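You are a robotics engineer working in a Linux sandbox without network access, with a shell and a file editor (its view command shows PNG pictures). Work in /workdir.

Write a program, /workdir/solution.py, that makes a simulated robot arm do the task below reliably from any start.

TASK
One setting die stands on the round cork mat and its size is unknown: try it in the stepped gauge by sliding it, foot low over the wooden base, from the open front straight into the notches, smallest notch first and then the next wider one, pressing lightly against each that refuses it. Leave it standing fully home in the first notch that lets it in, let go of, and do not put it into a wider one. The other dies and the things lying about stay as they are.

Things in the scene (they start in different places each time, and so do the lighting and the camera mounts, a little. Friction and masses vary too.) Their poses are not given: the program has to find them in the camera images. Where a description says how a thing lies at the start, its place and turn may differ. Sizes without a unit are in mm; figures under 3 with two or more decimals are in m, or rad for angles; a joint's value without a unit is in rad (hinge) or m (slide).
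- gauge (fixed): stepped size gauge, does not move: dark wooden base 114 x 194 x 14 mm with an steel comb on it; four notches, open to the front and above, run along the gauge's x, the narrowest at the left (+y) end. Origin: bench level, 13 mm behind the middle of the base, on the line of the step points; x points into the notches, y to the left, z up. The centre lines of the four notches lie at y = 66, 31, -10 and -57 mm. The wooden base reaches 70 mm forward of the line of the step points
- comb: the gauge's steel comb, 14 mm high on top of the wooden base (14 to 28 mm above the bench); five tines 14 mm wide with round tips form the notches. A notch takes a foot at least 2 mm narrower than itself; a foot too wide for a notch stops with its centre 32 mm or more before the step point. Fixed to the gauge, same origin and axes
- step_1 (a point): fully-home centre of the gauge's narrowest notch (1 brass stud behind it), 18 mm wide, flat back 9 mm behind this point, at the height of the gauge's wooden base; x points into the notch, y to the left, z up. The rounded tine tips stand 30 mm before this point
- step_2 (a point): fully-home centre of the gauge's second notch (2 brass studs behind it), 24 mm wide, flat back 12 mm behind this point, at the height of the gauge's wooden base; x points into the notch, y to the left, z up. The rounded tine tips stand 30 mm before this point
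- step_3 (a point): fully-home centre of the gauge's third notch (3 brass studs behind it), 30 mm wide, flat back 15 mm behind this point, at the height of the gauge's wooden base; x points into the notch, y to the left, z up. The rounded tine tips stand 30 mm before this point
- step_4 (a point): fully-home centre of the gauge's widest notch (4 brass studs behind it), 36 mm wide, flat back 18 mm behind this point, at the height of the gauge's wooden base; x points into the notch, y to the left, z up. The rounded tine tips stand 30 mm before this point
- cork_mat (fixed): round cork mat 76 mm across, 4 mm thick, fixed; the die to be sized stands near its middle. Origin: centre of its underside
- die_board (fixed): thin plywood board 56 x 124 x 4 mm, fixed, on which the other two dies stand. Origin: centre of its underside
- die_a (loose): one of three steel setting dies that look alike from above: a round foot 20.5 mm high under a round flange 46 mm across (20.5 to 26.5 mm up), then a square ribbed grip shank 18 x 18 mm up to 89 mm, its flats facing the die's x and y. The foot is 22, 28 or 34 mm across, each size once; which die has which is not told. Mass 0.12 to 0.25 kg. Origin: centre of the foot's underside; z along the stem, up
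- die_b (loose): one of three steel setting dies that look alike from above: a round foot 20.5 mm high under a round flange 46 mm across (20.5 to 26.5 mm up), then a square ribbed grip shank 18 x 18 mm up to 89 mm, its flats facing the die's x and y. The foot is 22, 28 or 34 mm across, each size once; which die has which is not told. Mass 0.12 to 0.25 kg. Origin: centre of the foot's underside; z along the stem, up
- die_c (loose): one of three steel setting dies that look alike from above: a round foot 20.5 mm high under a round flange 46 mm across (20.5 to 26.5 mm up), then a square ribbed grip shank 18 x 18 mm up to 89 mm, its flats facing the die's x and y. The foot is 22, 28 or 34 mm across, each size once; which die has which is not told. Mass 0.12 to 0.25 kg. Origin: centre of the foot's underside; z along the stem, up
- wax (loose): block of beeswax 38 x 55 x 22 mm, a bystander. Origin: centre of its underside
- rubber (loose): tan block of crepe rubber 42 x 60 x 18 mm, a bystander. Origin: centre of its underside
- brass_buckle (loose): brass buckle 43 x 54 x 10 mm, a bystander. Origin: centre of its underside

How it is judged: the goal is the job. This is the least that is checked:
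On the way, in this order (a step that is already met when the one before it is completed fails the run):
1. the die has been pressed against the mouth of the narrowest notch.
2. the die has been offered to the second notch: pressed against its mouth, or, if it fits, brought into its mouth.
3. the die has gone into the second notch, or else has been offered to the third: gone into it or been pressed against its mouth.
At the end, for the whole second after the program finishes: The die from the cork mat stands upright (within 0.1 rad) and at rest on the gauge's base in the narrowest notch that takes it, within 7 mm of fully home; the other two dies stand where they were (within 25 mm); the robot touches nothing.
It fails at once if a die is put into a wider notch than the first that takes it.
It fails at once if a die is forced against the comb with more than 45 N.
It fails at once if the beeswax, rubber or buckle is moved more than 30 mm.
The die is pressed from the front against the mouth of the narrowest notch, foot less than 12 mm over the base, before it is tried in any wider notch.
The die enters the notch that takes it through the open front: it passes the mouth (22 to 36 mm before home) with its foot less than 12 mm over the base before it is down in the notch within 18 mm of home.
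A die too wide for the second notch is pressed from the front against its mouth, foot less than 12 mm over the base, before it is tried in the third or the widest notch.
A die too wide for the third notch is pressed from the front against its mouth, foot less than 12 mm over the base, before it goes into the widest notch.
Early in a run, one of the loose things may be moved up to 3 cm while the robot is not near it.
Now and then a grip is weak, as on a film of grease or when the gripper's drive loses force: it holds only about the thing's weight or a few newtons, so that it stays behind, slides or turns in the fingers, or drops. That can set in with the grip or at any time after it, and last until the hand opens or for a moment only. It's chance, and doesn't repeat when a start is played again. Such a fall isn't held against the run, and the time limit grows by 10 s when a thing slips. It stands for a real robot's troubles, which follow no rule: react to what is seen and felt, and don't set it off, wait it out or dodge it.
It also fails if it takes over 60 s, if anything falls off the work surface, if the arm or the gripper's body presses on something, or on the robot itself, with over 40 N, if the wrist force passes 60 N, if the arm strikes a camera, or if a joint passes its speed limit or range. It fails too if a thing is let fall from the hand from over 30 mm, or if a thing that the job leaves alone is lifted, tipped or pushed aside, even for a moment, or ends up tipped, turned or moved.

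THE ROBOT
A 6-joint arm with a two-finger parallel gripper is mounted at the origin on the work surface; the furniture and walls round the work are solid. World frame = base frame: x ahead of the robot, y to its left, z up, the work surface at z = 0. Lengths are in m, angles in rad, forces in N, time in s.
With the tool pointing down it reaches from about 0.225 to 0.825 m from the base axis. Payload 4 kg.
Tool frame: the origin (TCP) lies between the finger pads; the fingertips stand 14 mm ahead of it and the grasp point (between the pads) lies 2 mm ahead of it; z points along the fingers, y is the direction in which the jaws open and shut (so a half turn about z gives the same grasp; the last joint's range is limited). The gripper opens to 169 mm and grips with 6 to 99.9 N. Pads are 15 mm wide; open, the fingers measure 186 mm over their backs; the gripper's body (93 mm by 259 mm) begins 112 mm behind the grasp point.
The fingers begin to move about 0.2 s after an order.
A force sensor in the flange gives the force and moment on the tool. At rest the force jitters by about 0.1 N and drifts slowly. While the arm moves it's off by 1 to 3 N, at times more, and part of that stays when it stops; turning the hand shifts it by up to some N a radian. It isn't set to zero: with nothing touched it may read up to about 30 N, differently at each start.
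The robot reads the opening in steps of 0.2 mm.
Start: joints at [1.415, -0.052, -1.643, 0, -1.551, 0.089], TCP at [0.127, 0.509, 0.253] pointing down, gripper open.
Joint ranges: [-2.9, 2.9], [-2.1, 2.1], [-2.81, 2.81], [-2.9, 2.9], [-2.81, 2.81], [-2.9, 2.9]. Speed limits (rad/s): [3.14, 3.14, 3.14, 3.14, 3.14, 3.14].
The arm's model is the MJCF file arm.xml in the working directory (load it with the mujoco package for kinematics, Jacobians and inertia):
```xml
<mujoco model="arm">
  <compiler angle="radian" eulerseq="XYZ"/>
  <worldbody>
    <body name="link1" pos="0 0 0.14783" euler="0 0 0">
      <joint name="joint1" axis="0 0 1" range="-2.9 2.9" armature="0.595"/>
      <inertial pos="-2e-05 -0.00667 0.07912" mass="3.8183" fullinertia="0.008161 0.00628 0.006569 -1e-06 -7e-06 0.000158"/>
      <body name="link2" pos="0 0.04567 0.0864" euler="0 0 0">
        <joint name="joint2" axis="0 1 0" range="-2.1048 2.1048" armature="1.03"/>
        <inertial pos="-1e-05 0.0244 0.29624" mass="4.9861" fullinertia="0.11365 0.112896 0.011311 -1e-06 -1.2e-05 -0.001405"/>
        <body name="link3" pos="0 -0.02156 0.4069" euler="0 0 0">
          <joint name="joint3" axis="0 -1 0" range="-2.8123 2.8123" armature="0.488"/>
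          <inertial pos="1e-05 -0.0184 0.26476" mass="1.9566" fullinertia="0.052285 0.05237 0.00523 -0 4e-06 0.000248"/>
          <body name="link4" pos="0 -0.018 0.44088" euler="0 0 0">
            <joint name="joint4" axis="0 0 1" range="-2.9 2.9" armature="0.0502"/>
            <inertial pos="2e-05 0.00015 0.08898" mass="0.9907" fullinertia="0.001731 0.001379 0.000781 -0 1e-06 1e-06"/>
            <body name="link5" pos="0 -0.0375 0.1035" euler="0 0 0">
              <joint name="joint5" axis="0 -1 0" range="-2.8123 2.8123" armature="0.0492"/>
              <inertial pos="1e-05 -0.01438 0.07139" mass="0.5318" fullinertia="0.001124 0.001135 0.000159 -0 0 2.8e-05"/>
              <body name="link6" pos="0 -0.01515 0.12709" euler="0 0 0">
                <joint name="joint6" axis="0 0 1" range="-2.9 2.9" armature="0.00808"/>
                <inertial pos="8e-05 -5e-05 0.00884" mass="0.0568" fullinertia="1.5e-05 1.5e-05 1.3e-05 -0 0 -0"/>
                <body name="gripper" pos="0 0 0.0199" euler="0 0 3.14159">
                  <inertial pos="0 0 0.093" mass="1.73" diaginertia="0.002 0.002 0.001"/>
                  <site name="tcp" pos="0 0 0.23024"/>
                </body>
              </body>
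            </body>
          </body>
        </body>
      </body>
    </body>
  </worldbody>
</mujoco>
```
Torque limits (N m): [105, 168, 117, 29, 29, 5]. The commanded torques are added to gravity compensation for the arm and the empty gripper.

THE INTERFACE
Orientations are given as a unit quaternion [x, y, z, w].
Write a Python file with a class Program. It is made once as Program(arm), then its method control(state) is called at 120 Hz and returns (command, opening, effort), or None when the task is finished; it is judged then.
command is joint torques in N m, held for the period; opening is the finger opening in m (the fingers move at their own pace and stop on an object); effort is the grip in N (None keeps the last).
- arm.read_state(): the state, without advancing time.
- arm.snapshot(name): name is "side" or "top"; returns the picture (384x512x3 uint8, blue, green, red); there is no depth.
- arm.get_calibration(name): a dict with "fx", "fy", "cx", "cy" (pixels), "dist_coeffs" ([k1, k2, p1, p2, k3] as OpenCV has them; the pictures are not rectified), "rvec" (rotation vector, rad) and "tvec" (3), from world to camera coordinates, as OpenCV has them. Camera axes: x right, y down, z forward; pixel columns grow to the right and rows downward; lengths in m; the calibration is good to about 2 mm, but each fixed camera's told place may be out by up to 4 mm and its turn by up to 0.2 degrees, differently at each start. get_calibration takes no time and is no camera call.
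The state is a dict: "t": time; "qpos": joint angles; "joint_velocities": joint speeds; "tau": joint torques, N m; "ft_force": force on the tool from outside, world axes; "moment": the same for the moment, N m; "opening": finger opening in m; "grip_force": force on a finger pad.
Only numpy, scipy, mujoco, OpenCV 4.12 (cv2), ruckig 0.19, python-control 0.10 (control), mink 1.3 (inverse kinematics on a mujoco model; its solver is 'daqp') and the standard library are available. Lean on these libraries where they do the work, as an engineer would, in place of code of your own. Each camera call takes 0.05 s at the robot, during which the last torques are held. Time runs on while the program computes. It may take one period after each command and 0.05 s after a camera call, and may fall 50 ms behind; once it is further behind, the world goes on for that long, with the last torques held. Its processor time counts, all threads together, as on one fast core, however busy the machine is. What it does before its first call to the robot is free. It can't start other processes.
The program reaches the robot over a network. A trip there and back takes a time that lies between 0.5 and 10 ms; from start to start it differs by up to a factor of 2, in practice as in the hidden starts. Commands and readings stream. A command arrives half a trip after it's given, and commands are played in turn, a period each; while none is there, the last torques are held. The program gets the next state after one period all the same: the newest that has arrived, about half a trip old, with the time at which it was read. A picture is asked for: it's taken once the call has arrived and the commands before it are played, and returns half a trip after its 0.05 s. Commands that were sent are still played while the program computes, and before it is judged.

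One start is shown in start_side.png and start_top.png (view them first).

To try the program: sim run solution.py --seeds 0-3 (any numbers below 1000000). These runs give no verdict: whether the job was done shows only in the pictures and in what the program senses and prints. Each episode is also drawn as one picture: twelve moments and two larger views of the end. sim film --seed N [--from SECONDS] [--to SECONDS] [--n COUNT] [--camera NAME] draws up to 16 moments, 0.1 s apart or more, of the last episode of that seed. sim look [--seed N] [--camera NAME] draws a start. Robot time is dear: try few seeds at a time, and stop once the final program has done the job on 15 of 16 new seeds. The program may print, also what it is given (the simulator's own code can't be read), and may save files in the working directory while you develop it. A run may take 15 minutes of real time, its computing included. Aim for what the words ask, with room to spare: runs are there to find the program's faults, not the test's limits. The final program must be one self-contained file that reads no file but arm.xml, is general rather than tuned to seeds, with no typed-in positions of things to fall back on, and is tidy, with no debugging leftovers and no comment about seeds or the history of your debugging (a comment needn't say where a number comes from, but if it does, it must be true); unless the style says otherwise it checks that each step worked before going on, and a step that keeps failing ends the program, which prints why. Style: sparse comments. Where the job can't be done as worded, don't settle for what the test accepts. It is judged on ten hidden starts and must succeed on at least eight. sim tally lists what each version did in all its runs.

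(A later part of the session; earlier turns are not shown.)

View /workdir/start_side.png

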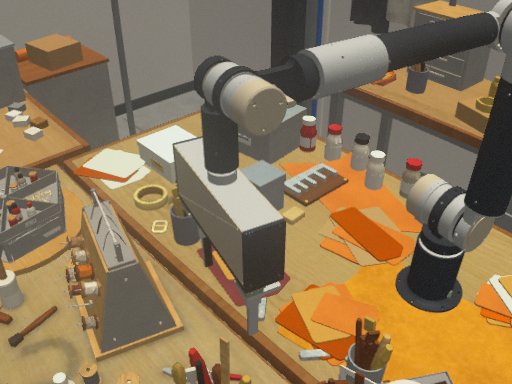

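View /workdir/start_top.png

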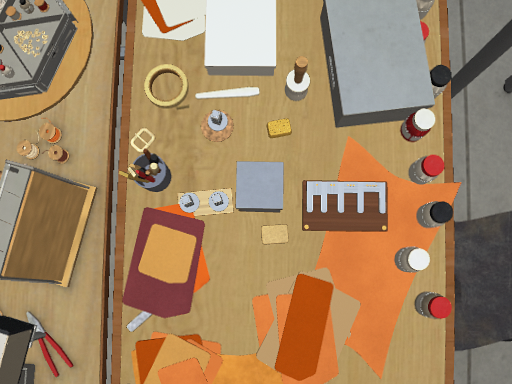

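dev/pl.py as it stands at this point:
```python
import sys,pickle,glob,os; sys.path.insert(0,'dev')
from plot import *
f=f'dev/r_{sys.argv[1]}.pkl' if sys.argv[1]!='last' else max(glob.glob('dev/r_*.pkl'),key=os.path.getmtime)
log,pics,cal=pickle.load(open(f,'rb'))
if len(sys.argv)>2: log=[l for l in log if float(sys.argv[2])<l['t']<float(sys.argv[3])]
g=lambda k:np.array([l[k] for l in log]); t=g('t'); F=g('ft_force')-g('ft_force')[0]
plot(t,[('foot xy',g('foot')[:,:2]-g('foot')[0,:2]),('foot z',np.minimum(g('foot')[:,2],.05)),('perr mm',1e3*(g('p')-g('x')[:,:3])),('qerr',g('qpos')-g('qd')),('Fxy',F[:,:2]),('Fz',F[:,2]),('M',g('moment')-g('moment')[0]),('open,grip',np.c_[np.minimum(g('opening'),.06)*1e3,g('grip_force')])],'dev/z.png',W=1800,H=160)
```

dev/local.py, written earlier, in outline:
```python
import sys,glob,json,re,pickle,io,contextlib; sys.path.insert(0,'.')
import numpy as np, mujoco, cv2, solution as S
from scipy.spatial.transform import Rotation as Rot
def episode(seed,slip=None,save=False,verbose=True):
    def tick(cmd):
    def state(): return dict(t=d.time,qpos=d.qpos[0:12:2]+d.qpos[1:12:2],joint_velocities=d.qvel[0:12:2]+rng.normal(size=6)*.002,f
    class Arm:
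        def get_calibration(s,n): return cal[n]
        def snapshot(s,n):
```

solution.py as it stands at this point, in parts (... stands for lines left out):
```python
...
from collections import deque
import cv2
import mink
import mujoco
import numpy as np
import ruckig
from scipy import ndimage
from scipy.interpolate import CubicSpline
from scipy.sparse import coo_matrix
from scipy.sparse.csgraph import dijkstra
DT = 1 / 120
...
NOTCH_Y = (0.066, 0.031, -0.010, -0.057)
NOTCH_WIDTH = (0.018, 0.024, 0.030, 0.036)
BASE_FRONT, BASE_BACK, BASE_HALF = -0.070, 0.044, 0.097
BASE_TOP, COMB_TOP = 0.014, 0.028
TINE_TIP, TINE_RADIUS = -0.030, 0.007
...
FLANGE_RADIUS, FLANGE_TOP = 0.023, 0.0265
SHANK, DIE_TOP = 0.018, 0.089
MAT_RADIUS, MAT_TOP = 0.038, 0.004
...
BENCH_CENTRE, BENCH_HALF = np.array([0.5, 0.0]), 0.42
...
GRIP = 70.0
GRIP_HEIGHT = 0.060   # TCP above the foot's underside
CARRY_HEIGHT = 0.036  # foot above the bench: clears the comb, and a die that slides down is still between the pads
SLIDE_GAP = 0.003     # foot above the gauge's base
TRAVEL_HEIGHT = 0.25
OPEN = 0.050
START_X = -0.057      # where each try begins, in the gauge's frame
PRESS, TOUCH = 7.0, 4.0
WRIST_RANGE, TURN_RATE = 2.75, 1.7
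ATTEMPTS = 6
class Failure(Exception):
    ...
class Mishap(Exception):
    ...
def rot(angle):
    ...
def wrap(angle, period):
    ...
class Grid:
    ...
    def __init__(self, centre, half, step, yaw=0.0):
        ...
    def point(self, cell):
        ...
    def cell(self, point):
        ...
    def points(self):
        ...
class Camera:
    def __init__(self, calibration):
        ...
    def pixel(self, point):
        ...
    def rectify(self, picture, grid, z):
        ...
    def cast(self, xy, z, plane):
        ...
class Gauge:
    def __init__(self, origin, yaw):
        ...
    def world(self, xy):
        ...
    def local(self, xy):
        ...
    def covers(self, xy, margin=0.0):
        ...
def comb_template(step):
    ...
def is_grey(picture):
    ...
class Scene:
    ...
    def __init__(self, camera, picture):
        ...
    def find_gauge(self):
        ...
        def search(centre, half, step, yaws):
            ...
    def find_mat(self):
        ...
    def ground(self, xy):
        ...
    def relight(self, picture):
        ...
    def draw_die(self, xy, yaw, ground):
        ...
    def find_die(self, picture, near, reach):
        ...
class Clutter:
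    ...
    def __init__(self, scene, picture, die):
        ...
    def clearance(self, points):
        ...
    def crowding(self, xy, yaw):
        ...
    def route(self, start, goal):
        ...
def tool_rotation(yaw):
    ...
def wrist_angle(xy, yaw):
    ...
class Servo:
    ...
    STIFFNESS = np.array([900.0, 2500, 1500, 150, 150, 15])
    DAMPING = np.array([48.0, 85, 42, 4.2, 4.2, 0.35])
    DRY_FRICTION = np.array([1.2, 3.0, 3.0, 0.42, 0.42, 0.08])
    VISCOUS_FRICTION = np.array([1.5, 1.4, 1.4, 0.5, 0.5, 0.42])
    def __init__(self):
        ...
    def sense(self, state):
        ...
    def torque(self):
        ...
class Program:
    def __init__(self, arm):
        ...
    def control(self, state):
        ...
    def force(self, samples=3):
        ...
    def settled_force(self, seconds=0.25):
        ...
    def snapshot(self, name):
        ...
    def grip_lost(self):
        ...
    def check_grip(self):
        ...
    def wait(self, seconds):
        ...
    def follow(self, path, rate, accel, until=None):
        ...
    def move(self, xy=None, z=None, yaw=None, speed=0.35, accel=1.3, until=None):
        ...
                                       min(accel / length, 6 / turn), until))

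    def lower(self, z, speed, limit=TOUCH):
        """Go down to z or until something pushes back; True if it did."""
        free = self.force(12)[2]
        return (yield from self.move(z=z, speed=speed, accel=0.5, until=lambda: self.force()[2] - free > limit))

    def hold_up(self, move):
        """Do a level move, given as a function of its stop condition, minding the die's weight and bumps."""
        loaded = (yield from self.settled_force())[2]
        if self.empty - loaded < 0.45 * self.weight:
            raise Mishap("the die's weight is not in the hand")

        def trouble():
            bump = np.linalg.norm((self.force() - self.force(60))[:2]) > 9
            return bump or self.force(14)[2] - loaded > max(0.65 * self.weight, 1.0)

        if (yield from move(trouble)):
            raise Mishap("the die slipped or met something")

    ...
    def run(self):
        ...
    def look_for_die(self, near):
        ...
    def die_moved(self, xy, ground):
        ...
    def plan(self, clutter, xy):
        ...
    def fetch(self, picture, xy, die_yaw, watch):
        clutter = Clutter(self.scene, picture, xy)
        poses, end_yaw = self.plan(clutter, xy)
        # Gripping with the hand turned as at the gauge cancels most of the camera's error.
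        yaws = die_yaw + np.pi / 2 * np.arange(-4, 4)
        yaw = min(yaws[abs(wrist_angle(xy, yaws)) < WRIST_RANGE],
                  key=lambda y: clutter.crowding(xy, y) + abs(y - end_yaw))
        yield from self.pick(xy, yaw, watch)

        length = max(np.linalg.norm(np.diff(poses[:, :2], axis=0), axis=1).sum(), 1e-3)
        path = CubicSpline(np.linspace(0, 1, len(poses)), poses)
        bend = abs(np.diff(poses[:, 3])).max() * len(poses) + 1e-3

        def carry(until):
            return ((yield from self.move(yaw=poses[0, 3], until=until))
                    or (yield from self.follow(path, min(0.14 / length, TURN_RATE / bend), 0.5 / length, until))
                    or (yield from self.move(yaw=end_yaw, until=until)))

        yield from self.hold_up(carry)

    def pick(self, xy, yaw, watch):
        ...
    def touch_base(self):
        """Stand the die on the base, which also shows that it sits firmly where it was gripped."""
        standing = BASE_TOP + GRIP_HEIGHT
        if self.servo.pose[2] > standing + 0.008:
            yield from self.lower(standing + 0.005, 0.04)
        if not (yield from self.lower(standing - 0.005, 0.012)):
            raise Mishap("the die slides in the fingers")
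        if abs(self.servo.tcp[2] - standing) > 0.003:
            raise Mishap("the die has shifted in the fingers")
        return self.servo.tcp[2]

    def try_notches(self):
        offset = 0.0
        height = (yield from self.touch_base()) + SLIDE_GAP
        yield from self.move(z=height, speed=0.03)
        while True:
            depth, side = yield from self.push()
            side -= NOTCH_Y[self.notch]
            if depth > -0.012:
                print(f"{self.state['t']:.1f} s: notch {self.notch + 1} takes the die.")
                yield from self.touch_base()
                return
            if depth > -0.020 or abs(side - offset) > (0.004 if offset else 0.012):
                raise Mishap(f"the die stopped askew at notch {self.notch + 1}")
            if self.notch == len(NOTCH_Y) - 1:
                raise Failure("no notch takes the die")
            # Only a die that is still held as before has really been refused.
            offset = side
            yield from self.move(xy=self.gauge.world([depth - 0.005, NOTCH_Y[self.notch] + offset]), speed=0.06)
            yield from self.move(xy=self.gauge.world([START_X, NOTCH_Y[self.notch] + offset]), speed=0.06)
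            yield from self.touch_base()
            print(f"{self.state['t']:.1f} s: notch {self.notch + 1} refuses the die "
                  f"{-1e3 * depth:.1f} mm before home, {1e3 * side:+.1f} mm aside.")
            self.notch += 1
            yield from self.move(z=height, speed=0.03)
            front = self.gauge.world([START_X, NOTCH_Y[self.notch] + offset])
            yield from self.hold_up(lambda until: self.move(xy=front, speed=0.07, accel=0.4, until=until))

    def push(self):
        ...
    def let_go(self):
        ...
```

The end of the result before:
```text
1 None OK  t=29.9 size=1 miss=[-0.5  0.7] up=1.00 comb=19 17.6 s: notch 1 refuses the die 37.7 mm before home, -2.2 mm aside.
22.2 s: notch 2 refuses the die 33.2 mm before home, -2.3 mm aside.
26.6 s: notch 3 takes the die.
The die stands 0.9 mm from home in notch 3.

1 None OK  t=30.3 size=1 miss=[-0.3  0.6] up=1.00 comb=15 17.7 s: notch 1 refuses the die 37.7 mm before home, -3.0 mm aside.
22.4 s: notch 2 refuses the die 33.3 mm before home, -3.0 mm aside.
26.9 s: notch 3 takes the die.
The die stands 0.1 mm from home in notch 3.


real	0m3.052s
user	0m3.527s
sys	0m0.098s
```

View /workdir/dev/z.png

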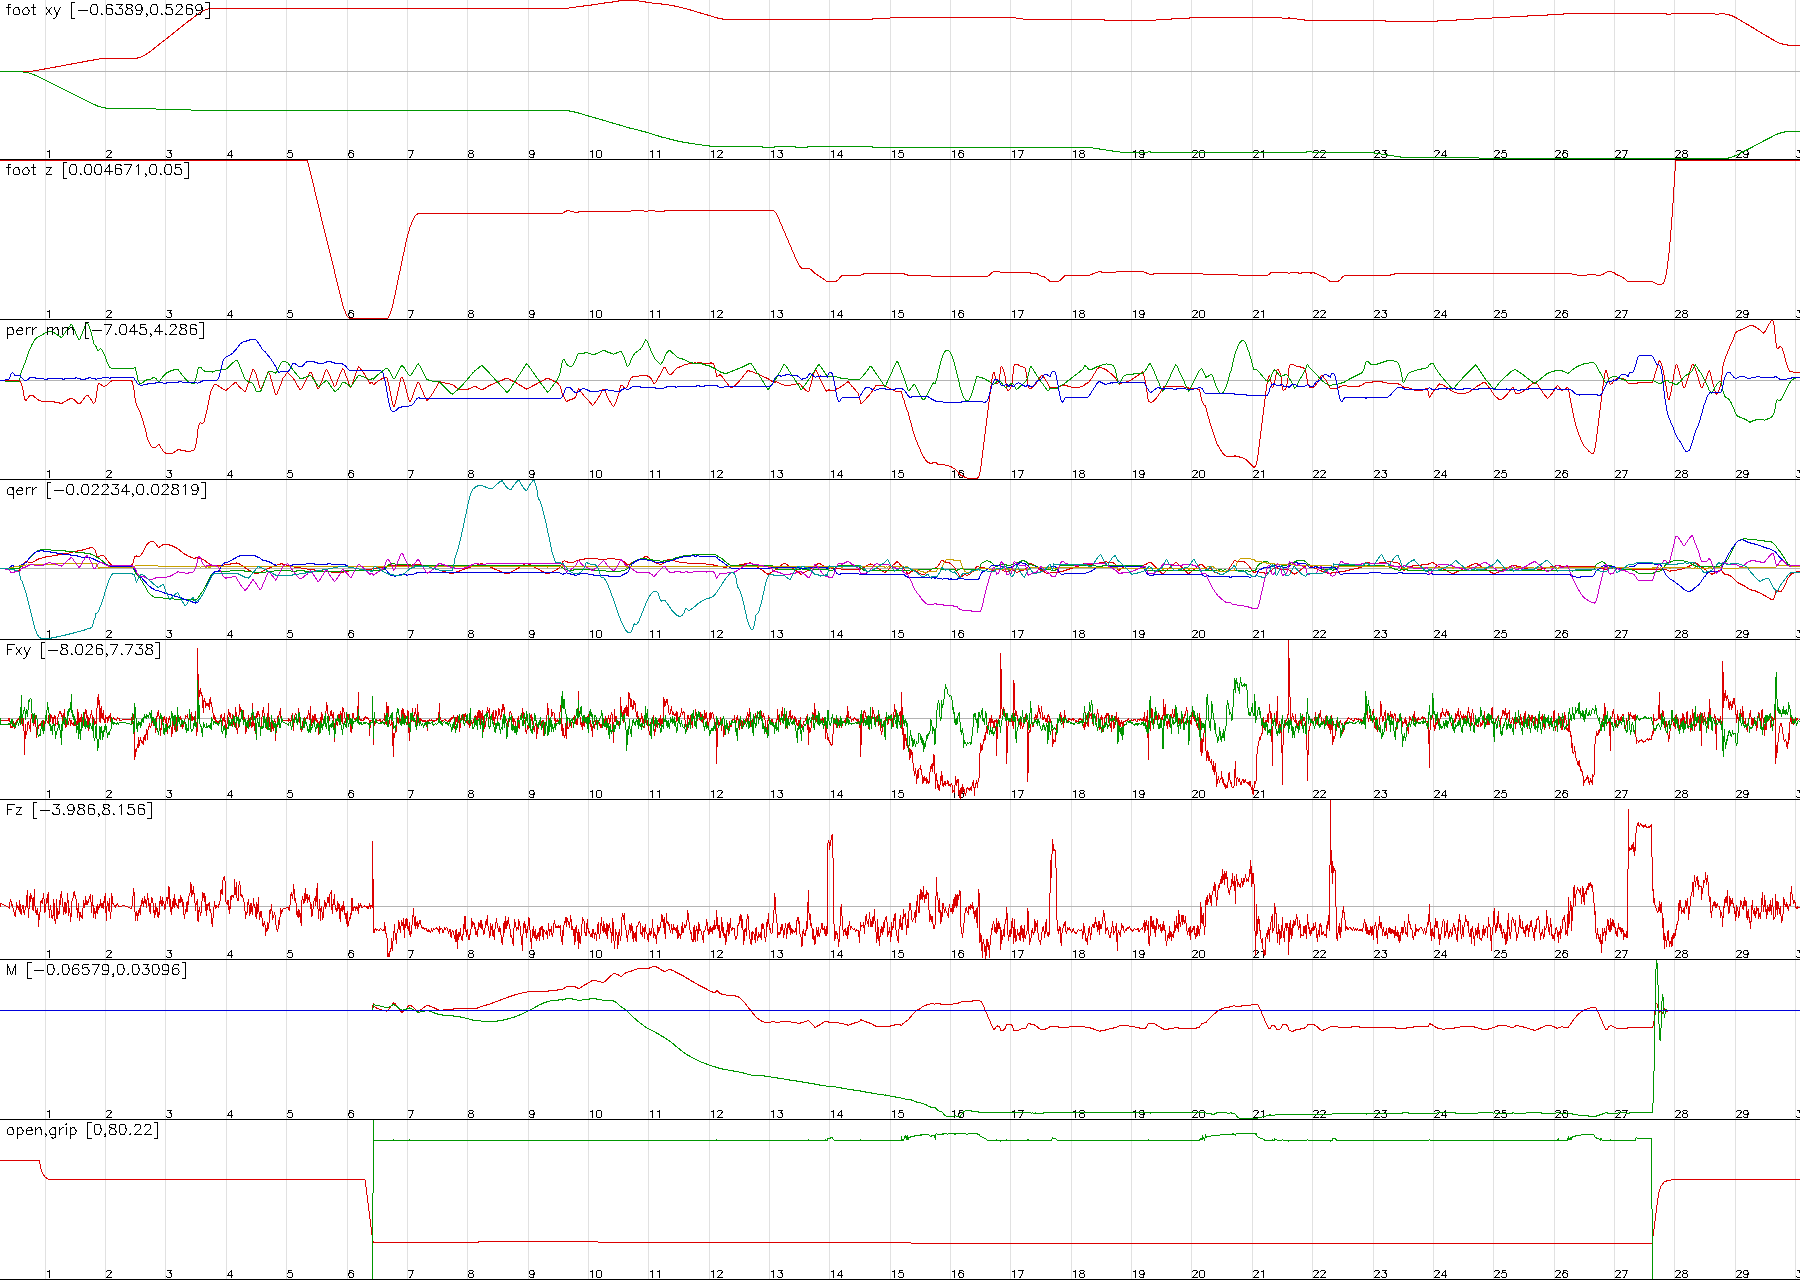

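```bash
cd /workdir; python - <<'E'
s=open('solution.py').read()
a=s.index("    def hold_up("); b=s.index("    # The job")
s=s[:a]+'''    def weigh(self):
        """Check that the die hangs in the hand; return a stop condition for a level move with it."""
        loaded = (yield from self.settled_force())[2]
        if self.empty - loaded < 0.45 * self.weight:
            raise Mishap("the die's weight is not in the hand")

        def trouble():
            bump = np.linalg.norm((self.force() - self.force(60))[:2]) > 9
            return bump or self.force(12)[2] - loaded > max(0.6 * self.weight, 0.9)

        return trouble

'''+s[b:]
a=s.index("        length = max(np.linalg.norm(np.diff(poses"); b=s.index("    def pick(")
s=s[:a]+'''        yield from self.carry(poses, end_yaw)

    def carry(self, poses, end_yaw):
        for _ in range(3):
            trouble = yield from self.weigh()
            length = max(np.linalg.norm(np.diff(poses[:, :2], axis=0), axis=1).sum(), 1e-3)
            bend = abs(np.diff(poses[:, 3])).max() * len(poses) + 1e-3
            path = CubicSpline(np.linspace(0, 1, len(poses)), poses)
            if not ((yield from self.move(poses[0, :2], yaw=poses[0, 3], until=trouble))
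                    or (yield from self.follow(path, min(0.14 / length, TURN_RATE / bend), 0.5 / length, trouble))
                    or (yield from self.move(yaw=end_yaw, until=trouble))):
                return
            # If the die still hangs it may hang lower, so it goes on higher; touching the base will tell.
            print(f"{self.state['t']:.1f} s: felt a jolt while carrying.")
            yield from self.weigh()
            passed = np.argmin(np.linalg.norm(poses[:, :2] - self.servo.pose[:2], axis=1))
            poses = poses[min(passed, len(poses) - 2):].copy()
            poses[:, 2] = 2 * CARRY_HEIGHT + GRIP_HEIGHT
            yield from self.move(z=poses[0, 2], speed=0.08, accel=0.4)
        raise Mishap("the carry keeps being disturbed")

'''+s[b:]
s=s.replace("        yield from self.pick(xy, yaw, watch)\n\n","        yield from self.pick(xy, yaw, watch)\n")
s=s.replace('''            yield from self.hold_up(lambda until: self.move(xy=front, speed=0.07, accel=0.4, until=until))
''','''            trouble = yield from self.weigh()
            if (yield from self.move(xy=front, speed=0.07, accel=0.4, until=trouble)):
                yield from self.touch_base()
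                yield from self.move(z=height, speed=0.03)
                yield from self.move(xy=front, speed=0.07, accel=0.4)
''')
s=s.replace('''        if self.servo.pose[2] > standing + 0.008:
            yield from self.lower(standing + 0.005, 0.04)
''','''        if self.servo.pose[2] > standing + 0.008 and (yield from self.lower(standing + 0.005, 0.04)):
            raise Mishap("the die has sunk in the fingers")
''')
open('solution.py','w').write(s)
E
python dev/local.py 2 && cat solution.py dev/tail.py > dev/run.py; sim run dev/run.py --seeds 0; python dev/pl.py last
```

View /workdir/dev/z.png

```text
2 None OK  t=33.5 size=2 miss=[-0.3  0.7] up=1.00 comb=17 16.7 s: notch 1 refuses the die 43.1 mm before home, -1.9 mm aside.
21.0 s: notch 2 refuses the die 39.9 mm before home, -1.9 mm aside.
25.6 s: notch 3 refuses the die 34.8 mm before home, -1.8 mm aside.
30.3 s: notch 4 takes the die.
The die stands 0.7 mm from home in notch 4.

seed 0: ran (30.41 s, 0.29 s of it while the program computed)
  peaks (forces smoothed over 0.04 s; joint_speed as a share of its limit): {'wrist_N': 7.59, 'joint_speed': 0.56}
  printed:
    16.6 s: notch 1 refuses the die 38.6 mm before home, -0.8 mm aside.
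    21.2 s: notch 2 refuses the die 33.8 mm before home, -0.8 mm aside.
    25.8 s: notch 3 takes the die.
    The die stands 1.3 mm from home in notch 3.
    /workdir/dev/r_0978.pkl
seed 0 drawn, picture: /workdir/pics/film_21_0.png
1 run
```

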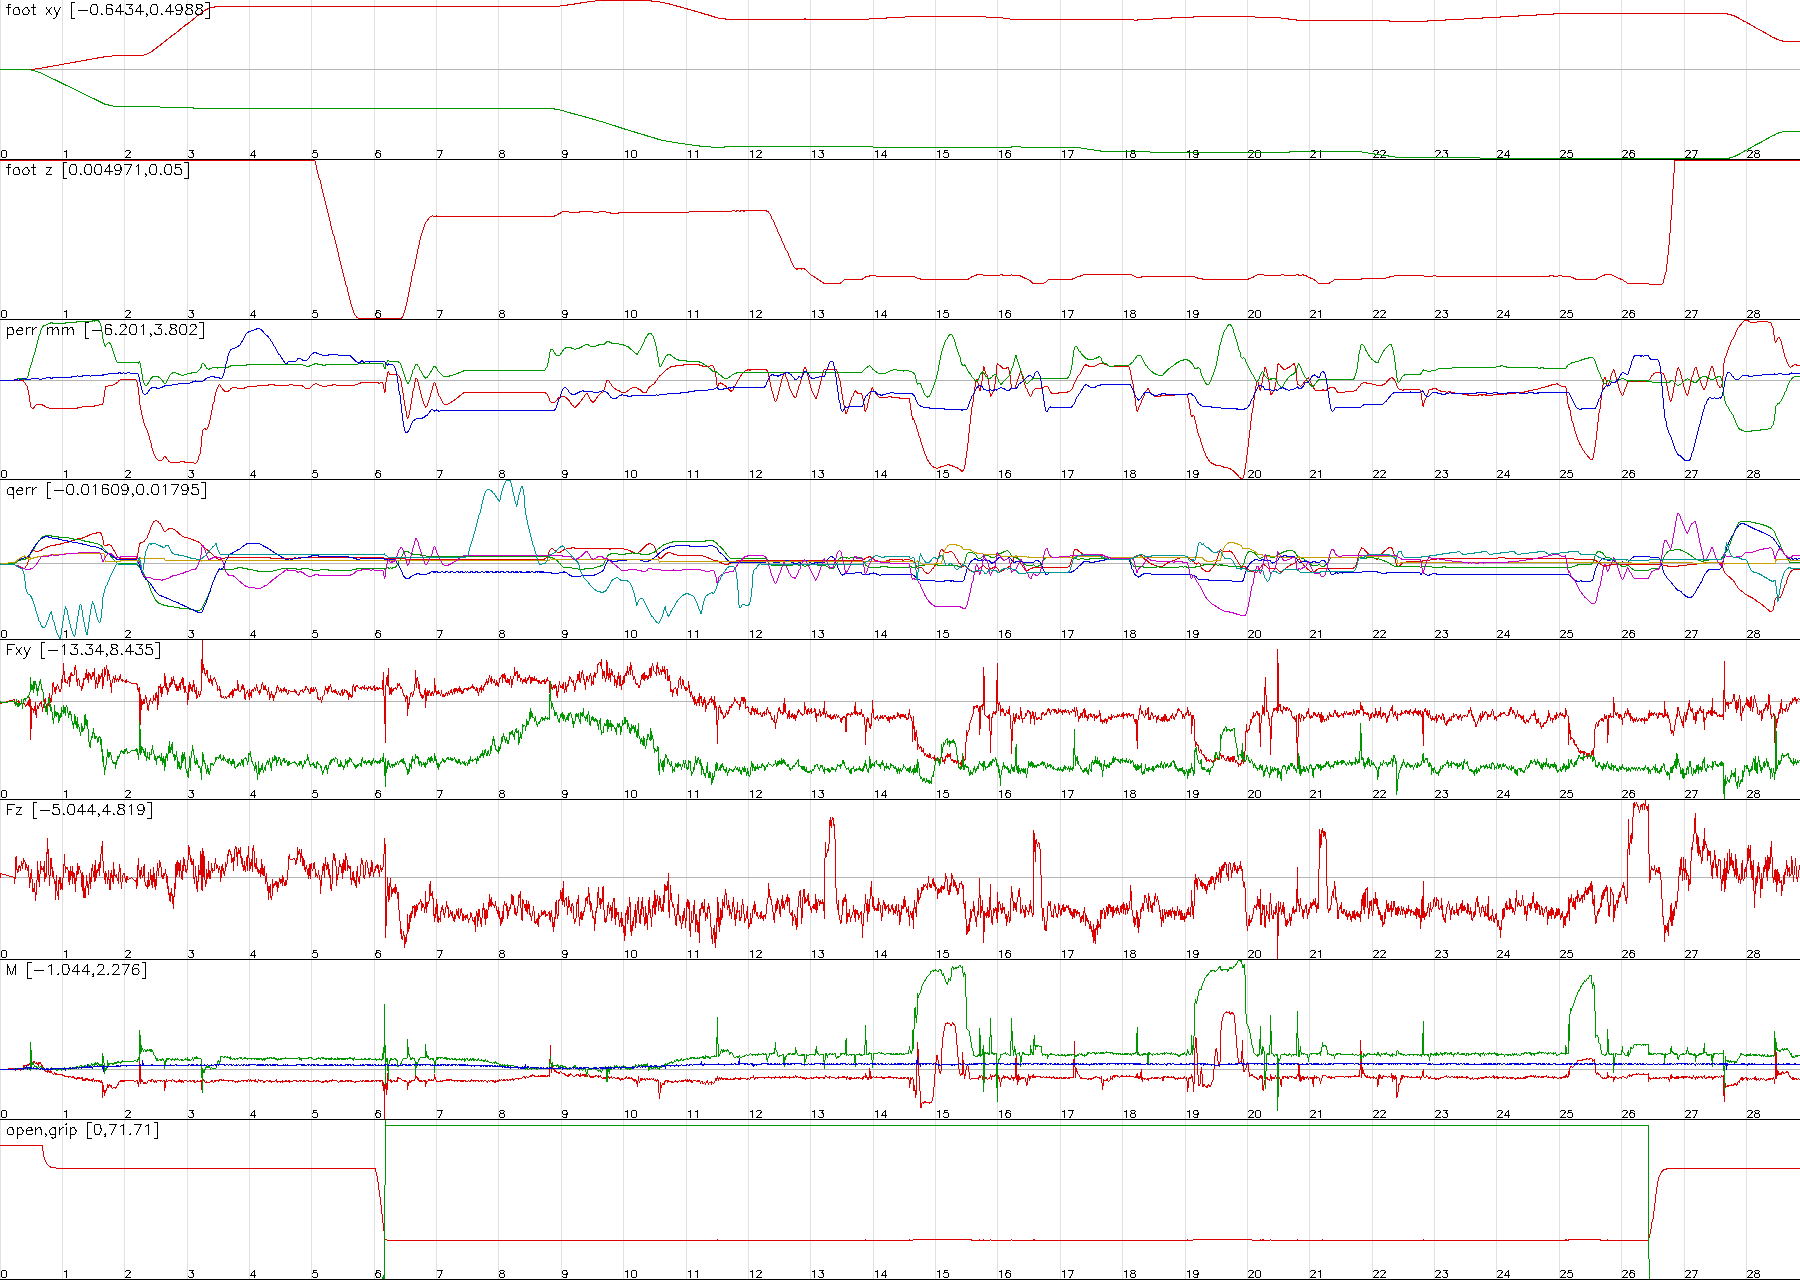

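View /workdir/pics/film_21_0.png

```bash
cd /workdir; cat > dev/batch.py <<'E'
import sys; sys.path.insert(0,'dev')
import os; os.environ['OMP_NUM_THREADS']=os.environ['OPENBLAS_NUM_THREADS']='1'
from local import *
from multiprocessing import Pool
def one(i):
    r=np.random.default_rng(i+999)
    slip=(str(r.choice(['grease','drive'])),round(float(r.choice([0,r.uniform(0,7),r.uniform(0,7),r.uniform(7,20)])),2),float(r.choice([99,99,.15,.4])),float(r.choice([.5,.9,1.1,2])))
    try: return episode(i,slip if sys.argv[3]=='s' else None,verbose=False)
    except Exception as e:
        import traceback; return False,f'{i} {slip} EXC '+traceback.format_exc()
if __name__=='__main__':
    R=Pool(4).map(one,range(int(sys.argv[1]),int(sys.argv[2])),1)
    for ok,t in R:
        if len(sys.argv)<5 or not ok: print(t)
    print(sum(r[0] for r in R),len(R))
E
python dev/batch.py 0 60 s
```

```bash
cd /workdir; sim run dev/run.py --seeds 1-4
```

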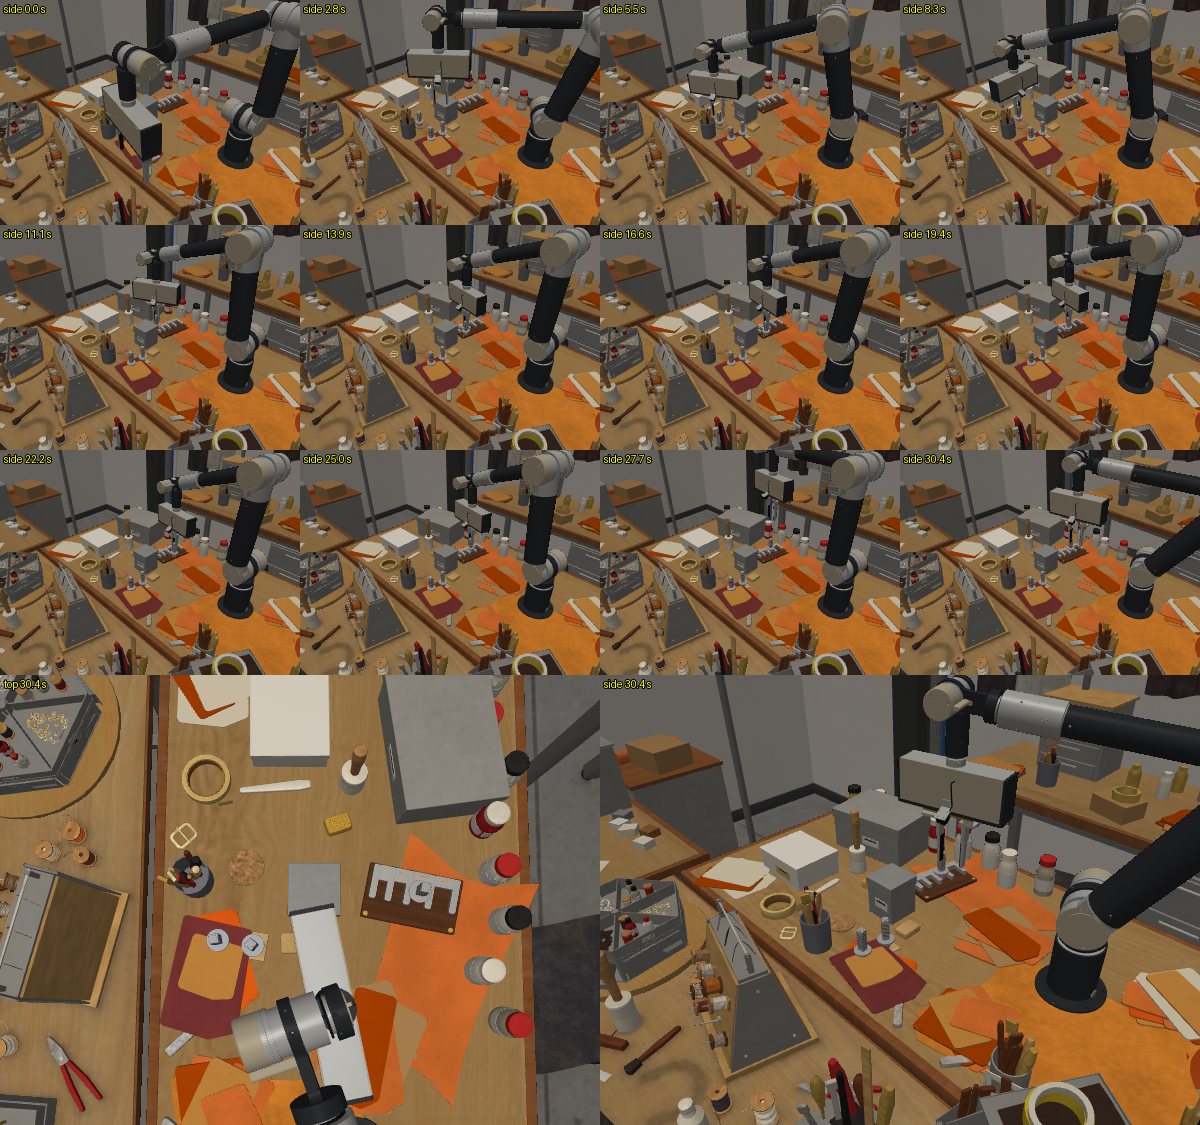

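```text
0 ('drive', 16.75, 99.0, 0.5) OK  t=40.2 size=0 miss=[-0.7 -1. ] up=1.00 comb=15 23.5 s: the grip gave way.
1 ('grease', 3.3, 0.15, 1.1) OK  t=38.9 size=1 miss=[-0.5 -0.2] up=1.00 comb=15 13.7 s: the die has shifted in the fingers.
2 ('drive', 1.31, 99.0, 0.5) OK  t=42.0 size=2 miss=[-0.5  0.8] up=1.00 comb=16 7.8 s: the grip gave way.
3 ('drive', 2.5, 0.4, 0.9) OK  t=33.8 size=0 miss=[-0.7  0.2] up=1.00 comb=17 9.3 s: the grip gave way.
4 ('grease', 0.0, 0.4, 2.0) OK  t=29.9 size=1 miss=[-0.5  0.5] up=1.00 comb=17 
5 ('drive', 0.0, 99.0, 1.1) OK  t=41.9 size=2 miss=[-0.8 -0.2] up=1.00 comb=23 6.4 s: the grip gave way.
6 ('grease', 0.0, 0.4, 2.0) OK  t=25.4 size=0 miss=[-0.3  0.7] up=1.00 comb=16 
7 ('drive', 4.21, 0.15, 2.0) OK  t=41.7 size=1 miss=[-0.6  1. ] up=1.00 comb=15 16.4 s: the die has shifted in the fingers.
8 ('grease', 0.0, 99.0, 1.1) OK  t=43.3 size=2 miss=[-0.7  0.8] up=1.00 comb=16 22.6 s: the die slides in the fingers.
9 ('grease', 0.0, 99.0, 2.0) OK  t=40.4 size=0 miss=[-0.2 -0.7] up=1.00 comb=17 22.4 s: the die slides in the fingers.
10 ('drive', 0.0, 0.4, 2.0) OK  t=38.2 size=1 miss=[-0.1  0.2] up=1.00 comb=16 6.7 s: the grip gave way.
11 ('drive', 0.0, 0.4, 2.0) OK  t=39.9 size=2 miss=[-0.9 -0.2] up=1.00 comb=22 6.7 s: the grip gave way.
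12 ('grease', 3.94, 99.0, 0.5) BAD t=13.6 size=0 miss=[ 63.2 314.3] up=-0.22 comb=0 10.6 s: the grip gave way. | Stopped: the die is not to be seen standing upright.
13 ('drive', 5.46, 0.4, 0.9) OK  t=38.4 size=1 miss=[-0.7 -0.2] up=1.00 comb=18 12.2 s: the grip gave way.
14 ('grease', 12.82, 0.15, 1.1) OK  t=34.3 size=2 miss=[-0.4  0.8] up=1.00 comb=16 
15 ('drive', 4.1, 99.0, 1.1) BAD t=14.6 size=0 miss=[-126.2  329.8] up=-0.20 comb=4 10.9 s: the grip gave way. | Stopped: the die is not to be seen standing upright.
16 ('drive', 4.25, 0.4, 0.5) OK  t=39.3 size=1 miss=[-0.7  0.8] up=1.00 comb=16 10.9 s: the grip gave way.
17 ('drive', 0.0, 99.0, 0.9) OK  t=41.2 size=2 miss=[-0.8 -0.4] up=1.00 comb=18 6.6 s: the grip gave way.
18 ('drive', 14.8, 99.0, 0.5) OK  t=42.4 size=0 miss=[-0.3  0.2] up=1.00 comb=14 21.5 s: the grip gave way.
19 ('drive', 6.1, 0.4, 1.1) OK  t=38.1 size=1 miss=[-0.4  0.3] up=1.00 comb=14 12.8 s: the grip gave way.
20 ('grease', 0.0, 99.0, 0.5) OK  t=43.1 size=2 miss=[-0.6  0.5] up=1.00 comb=18 7.6 s: the die's weight is not in the hand.
21 ('drive', 0.53, 0.15, 0.5) OK  t=36.0 size=0 miss=[-0.5 -0.7] up=1.00 comb=13 7.1 s: the grip gave way.
22 ('grease', 0.57, 0.15, 0.5) OK  t=39.9 size=1 miss=[-0.6  0.8] up=1.00 comb=17 12.1 s: the die's weight is not in the hand.
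23 ('drive', 0.0, 0.15, 1.1) OK  t=41.0 size=2 miss=[-0.4  0.7] up=1.00 comb=18 6.6 s: the grip gave way.
24 ('grease', 6.34, 99.0, 2.0) OK  t=24.9 size=0 miss=[0.5 0.8] up=1.00 comb=15 
25 ('drive', 1.81, 99.0, 1.1) OK  t=40.3 size=1 miss=[-0.7 -0. ] up=1.00 comb=15 8.6 s: the grip gave way.
26 ('drive', 10.35, 99.0, 0.9) OK  t=46.3 size=2 miss=[-1.3 -0.9] up=1.00 comb=22 17.0 s: the grip gave way.
27 ('drive', 0.0, 0.4, 1.1) OK  t=32.4 size=0 miss=[-0.5 -0.3] up=1.00 comb=13 6.5 s: the grip gave way.
28 ('drive', 0.0, 0.4, 2.0) OK  t=40.6 size=1 miss=[-0.8 -0.2] up=1.00 comb=16 6.7 s: the grip gave way.
29 ('drive', 9.36, 99.0, 2.0) OK  t=46.5 size=2 miss=[-0.9 -0.1] up=1.00 comb=21 16.0 s: the grip gave way.
30 ('drive', 9.39, 0.4, 0.9) OK  t=32.0 size=0 miss=[-0.5 -0.3] up=1.00 comb=11 16.1 s: the grip gave way.
31 ('grease', 0.0, 0.15, 2.0) OK  t=30.6 size=1 miss=[-0.5  0.8] up=1.00 comb=13 
32 ('drive', 4.64, 0.4, 0.5) OK  t=40.5 size=2 miss=[-0.3  0.7] up=1.00 comb=18 11.2 s: the grip gave way.
33 ('grease', 16.27, 99.0, 1.1) OK  t=23.6 size=0 miss=[-0.5  0.1] up=1.00 comb=13 
34 ('drive', 15.13, 99.0, 1.1) OK  t=38.0 size=1 miss=[-0.3  0.6] up=1.00 comb=19 21.8 s: the grip gave way.
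35 ('drive', 18.97, 99.0, 2.0) OK  t=45.9 size=2 miss=[-0.8  0.8] up=1.00 comb=15 25.3 s: the grip gave way.
36 ('grease', 2.66, 0.15, 1.1) OK  t=25.1 size=0 miss=[-0.2 -0.1] up=1.00 comb=14 
37 ('grease', 5.61, 0.4, 0.9) BAD t=15.6 size=1 miss=[ 81.6 254.7] up=-0.22 comb=0 12.5 s: the grip gave way. | Stopped: the die is not to be seen standing upright.
38 ('grease', 2.16, 99.0, 1.1) OK  t=46.1 size=2 miss=[-0.1  0.5] up=1.00 comb=17 20.7 s: the die has shifted in the fingers.
39 ('grease', 0.69, 0.4, 1.1) OK  t=27.1 size=0 miss=[-0.1  0. ] up=1.00 comb=15 
40 ('drive', 16.9, 0.15, 1.1) OK  t=39.9 size=1 miss=[0.1 1. ] up=1.00 comb=16 23.5 s: the grip gave way.
41 ('grease', 15.87, 0.15, 0.5) OK  t=44.6 size=2 miss=[-1.3 -0.8] up=1.00 comb=19 22.7 s: the die's weight is not in the hand.
42 ('drive', 12.76, 99.0, 1.1) OK  t=35.3 size=0 miss=[-0.8 -0.6] up=1.00 comb=14 19.4 s: the grip gave way.
43 ('drive', 2.61, 0.15, 0.5) OK  t=40.8 size=1 miss=[-0.3  0.8] up=1.00 comb=17 15.2 s: the die has sunk in the fingers.
44 ('drive', 0.0, 0.4, 0.5) OK  t=39.6 size=2 miss=[-0.4  0.9] up=1.00 comb=15 6.6 s: the grip gave way.
45 ('grease', 0.0, 99.0, 2.0) OK  t=25.1 size=0 miss=[ 0.2 -0.3] up=1.00 comb=16 
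46 ('drive', 14.27, 99.0, 2.0) OK  t=42.7 size=1 miss=[-0.1  0.6] up=1.00 comb=14 20.8 s: the grip gave way.
47 ('grease', 0.0, 99.0, 0.9) OK  t=44.1 size=2 miss=[-0.6  0.7] up=1.00 comb=16 7.8 s: the die's weight is not in the hand.
48 ('grease', 2.3, 0.4, 2.0) OK  t=23.9 size=0 miss=[-0.7 -0. ] up=1.00 comb=13 
49 ('drive', 6.59, 0.15, 1.1) OK  t=38.5 size=1 miss=[-0.5  0.4] up=1.00 comb=13 13.3 s: the grip gave way.
50 ('drive', 3.83, 0.4, 0.9) OK  t=57.6 size=2 miss=[-0.8 -0.4] up=1.00 comb=15 10.3 s: the grip gave way. | 30.2 s: the die stopped askew at notch 2.
51 ('grease', 2.09, 99.0, 0.9) OK  t=37.4 size=0 miss=[-0.1 -0.7] up=1.00 comb=14 9.1 s: the die's weight is not in the hand.
52 ('grease', 9.45, 0.4, 1.1) OK  t=30.5 size=1 miss=[0.1 0.9] up=1.00 comb=17 
53 ('drive', 3.37, 0.15, 2.0) OK  t=35.1 size=2 miss=[-0.9 -0.5] up=1.00 comb=16 
54 ('grease', 8.8, 99.0, 2.0) OK  t=24.5 size=0 miss=[-0.2 -0.2] up=1.00 comb=15 
55 ('grease', 0.0, 0.15, 0.9) OK  t=30.3 size=1 miss=[-0.7 -0.5] up=1.00 comb=15 
56 ('grease', 12.21, 0.15, 0.5) OK  t=34.7 size=2 miss=[0.3 1. ] up=1.00 comb=15 
57 ('drive', 14.6, 0.4, 1.1) OK  t=37.5 size=0 miss=[-0.4 -1. ] up=1.00 comb=14 21.0 s: the grip gave way.
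58 ('drive', 3.43, 99.0, 0.9) OK  t=39.3 size=1 miss=[-0.3  0.9] up=1.00 comb=17 10.2 s: the grip gave way.
59 ('drive', 0.0, 0.15, 0.9) OK  t=40.4 size=2 miss=[-0.9 -0.8] up=1.00 comb=25 6.6 s: the grip gave way.
57 60
```

```text
seed 1: ran (31.51 s, 0.3 s of it while the program computed)
  peaks (forces smoothed over 0.04 s; joint_speed as a share of its limit): {'wrist_N': 8.29, 'joint_speed': 0.63}
  printed:
    17.5 s: notch 1 refuses the die 35.0 mm before home, -7.1 mm aside.
    22.3 s: notch 2 refuses the die 30.4 mm before home, -7.2 mm aside.
    26.9 s: notch 3 takes the die.
    The die stands 0.9 mm from home in notch 3.
    /workdir/dev/r_2d2a.pkl
seed 2: ran (34.49 s, 0.28 s of it while the program computed)
  peaks (forces smoothed over 0.04 s; joint_speed as a share of its limit): {'wrist_N': 7.4, 'joint_speed': 0.54}
  printed:
    16.7 s: notch 1 refuses the die 44.0 mm before home, -2.6 mm aside.
    20.9 s: notch 2 refuses the die 40.7 mm before home, -2.6 mm aside.
    25.4 s: notch 3 refuses the die 35.7 mm before home, -2.6 mm aside.
    30.0 s: notch 4 takes the die.
    The die stands 0.9 mm from home in notch 4.
    /workdir/dev/r_e85e.pkl
seed 3: ran (34.86 s, 0.28 s of it while the program computed)
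  peaks (forces smoothed over 0.04 s; joint_speed as a share of its limit): {'wrist_N': 7.57, 'joint_speed': 0.54}
  printed:
    16.2 s: notch 1 refuses the die 41.6 mm before home, +2.2 mm aside.
    20.7 s: notch 2 refuses the die 38.5 mm before home, +2.0 mm aside.
    25.4 s: notch 3 refuses the die 33.7 mm before home, +2.2 mm aside.
    30.2 s: notch 4 takes the die.
    The die stands 1.1 mm from home in notch 4.
    /workdir/dev/r_95c5.pkl
seed 4: ran (29.32 s, 0.28 s of it while the program computed)
  peaks (forces smoothed over 0.04 s; joint_speed as a share of its limit): {'wrist_N': 7.87, 'joint_speed': 0.54}
  printed:
    9.3 s: felt a jolt while carrying.
    19.8 s: notch 1 refuses the die 26.6 mm before home, +1.6 mm aside.
    24.6 s: notch 2 takes the die.
    The die stands 0.6 mm from home in notch 2.
    /workdir/dev/r_67ef.pkl
seed 1 drawn, picture: /workdir/pics/film_25_1.png
seed 2 drawn, picture: /workdir/pics/film_25_2.png
seed 3 drawn, picture: /workdir/pics/film_25_3.png
seed 4 drawn, picture: /workdir/pics/film_25_4.png
4 run
```

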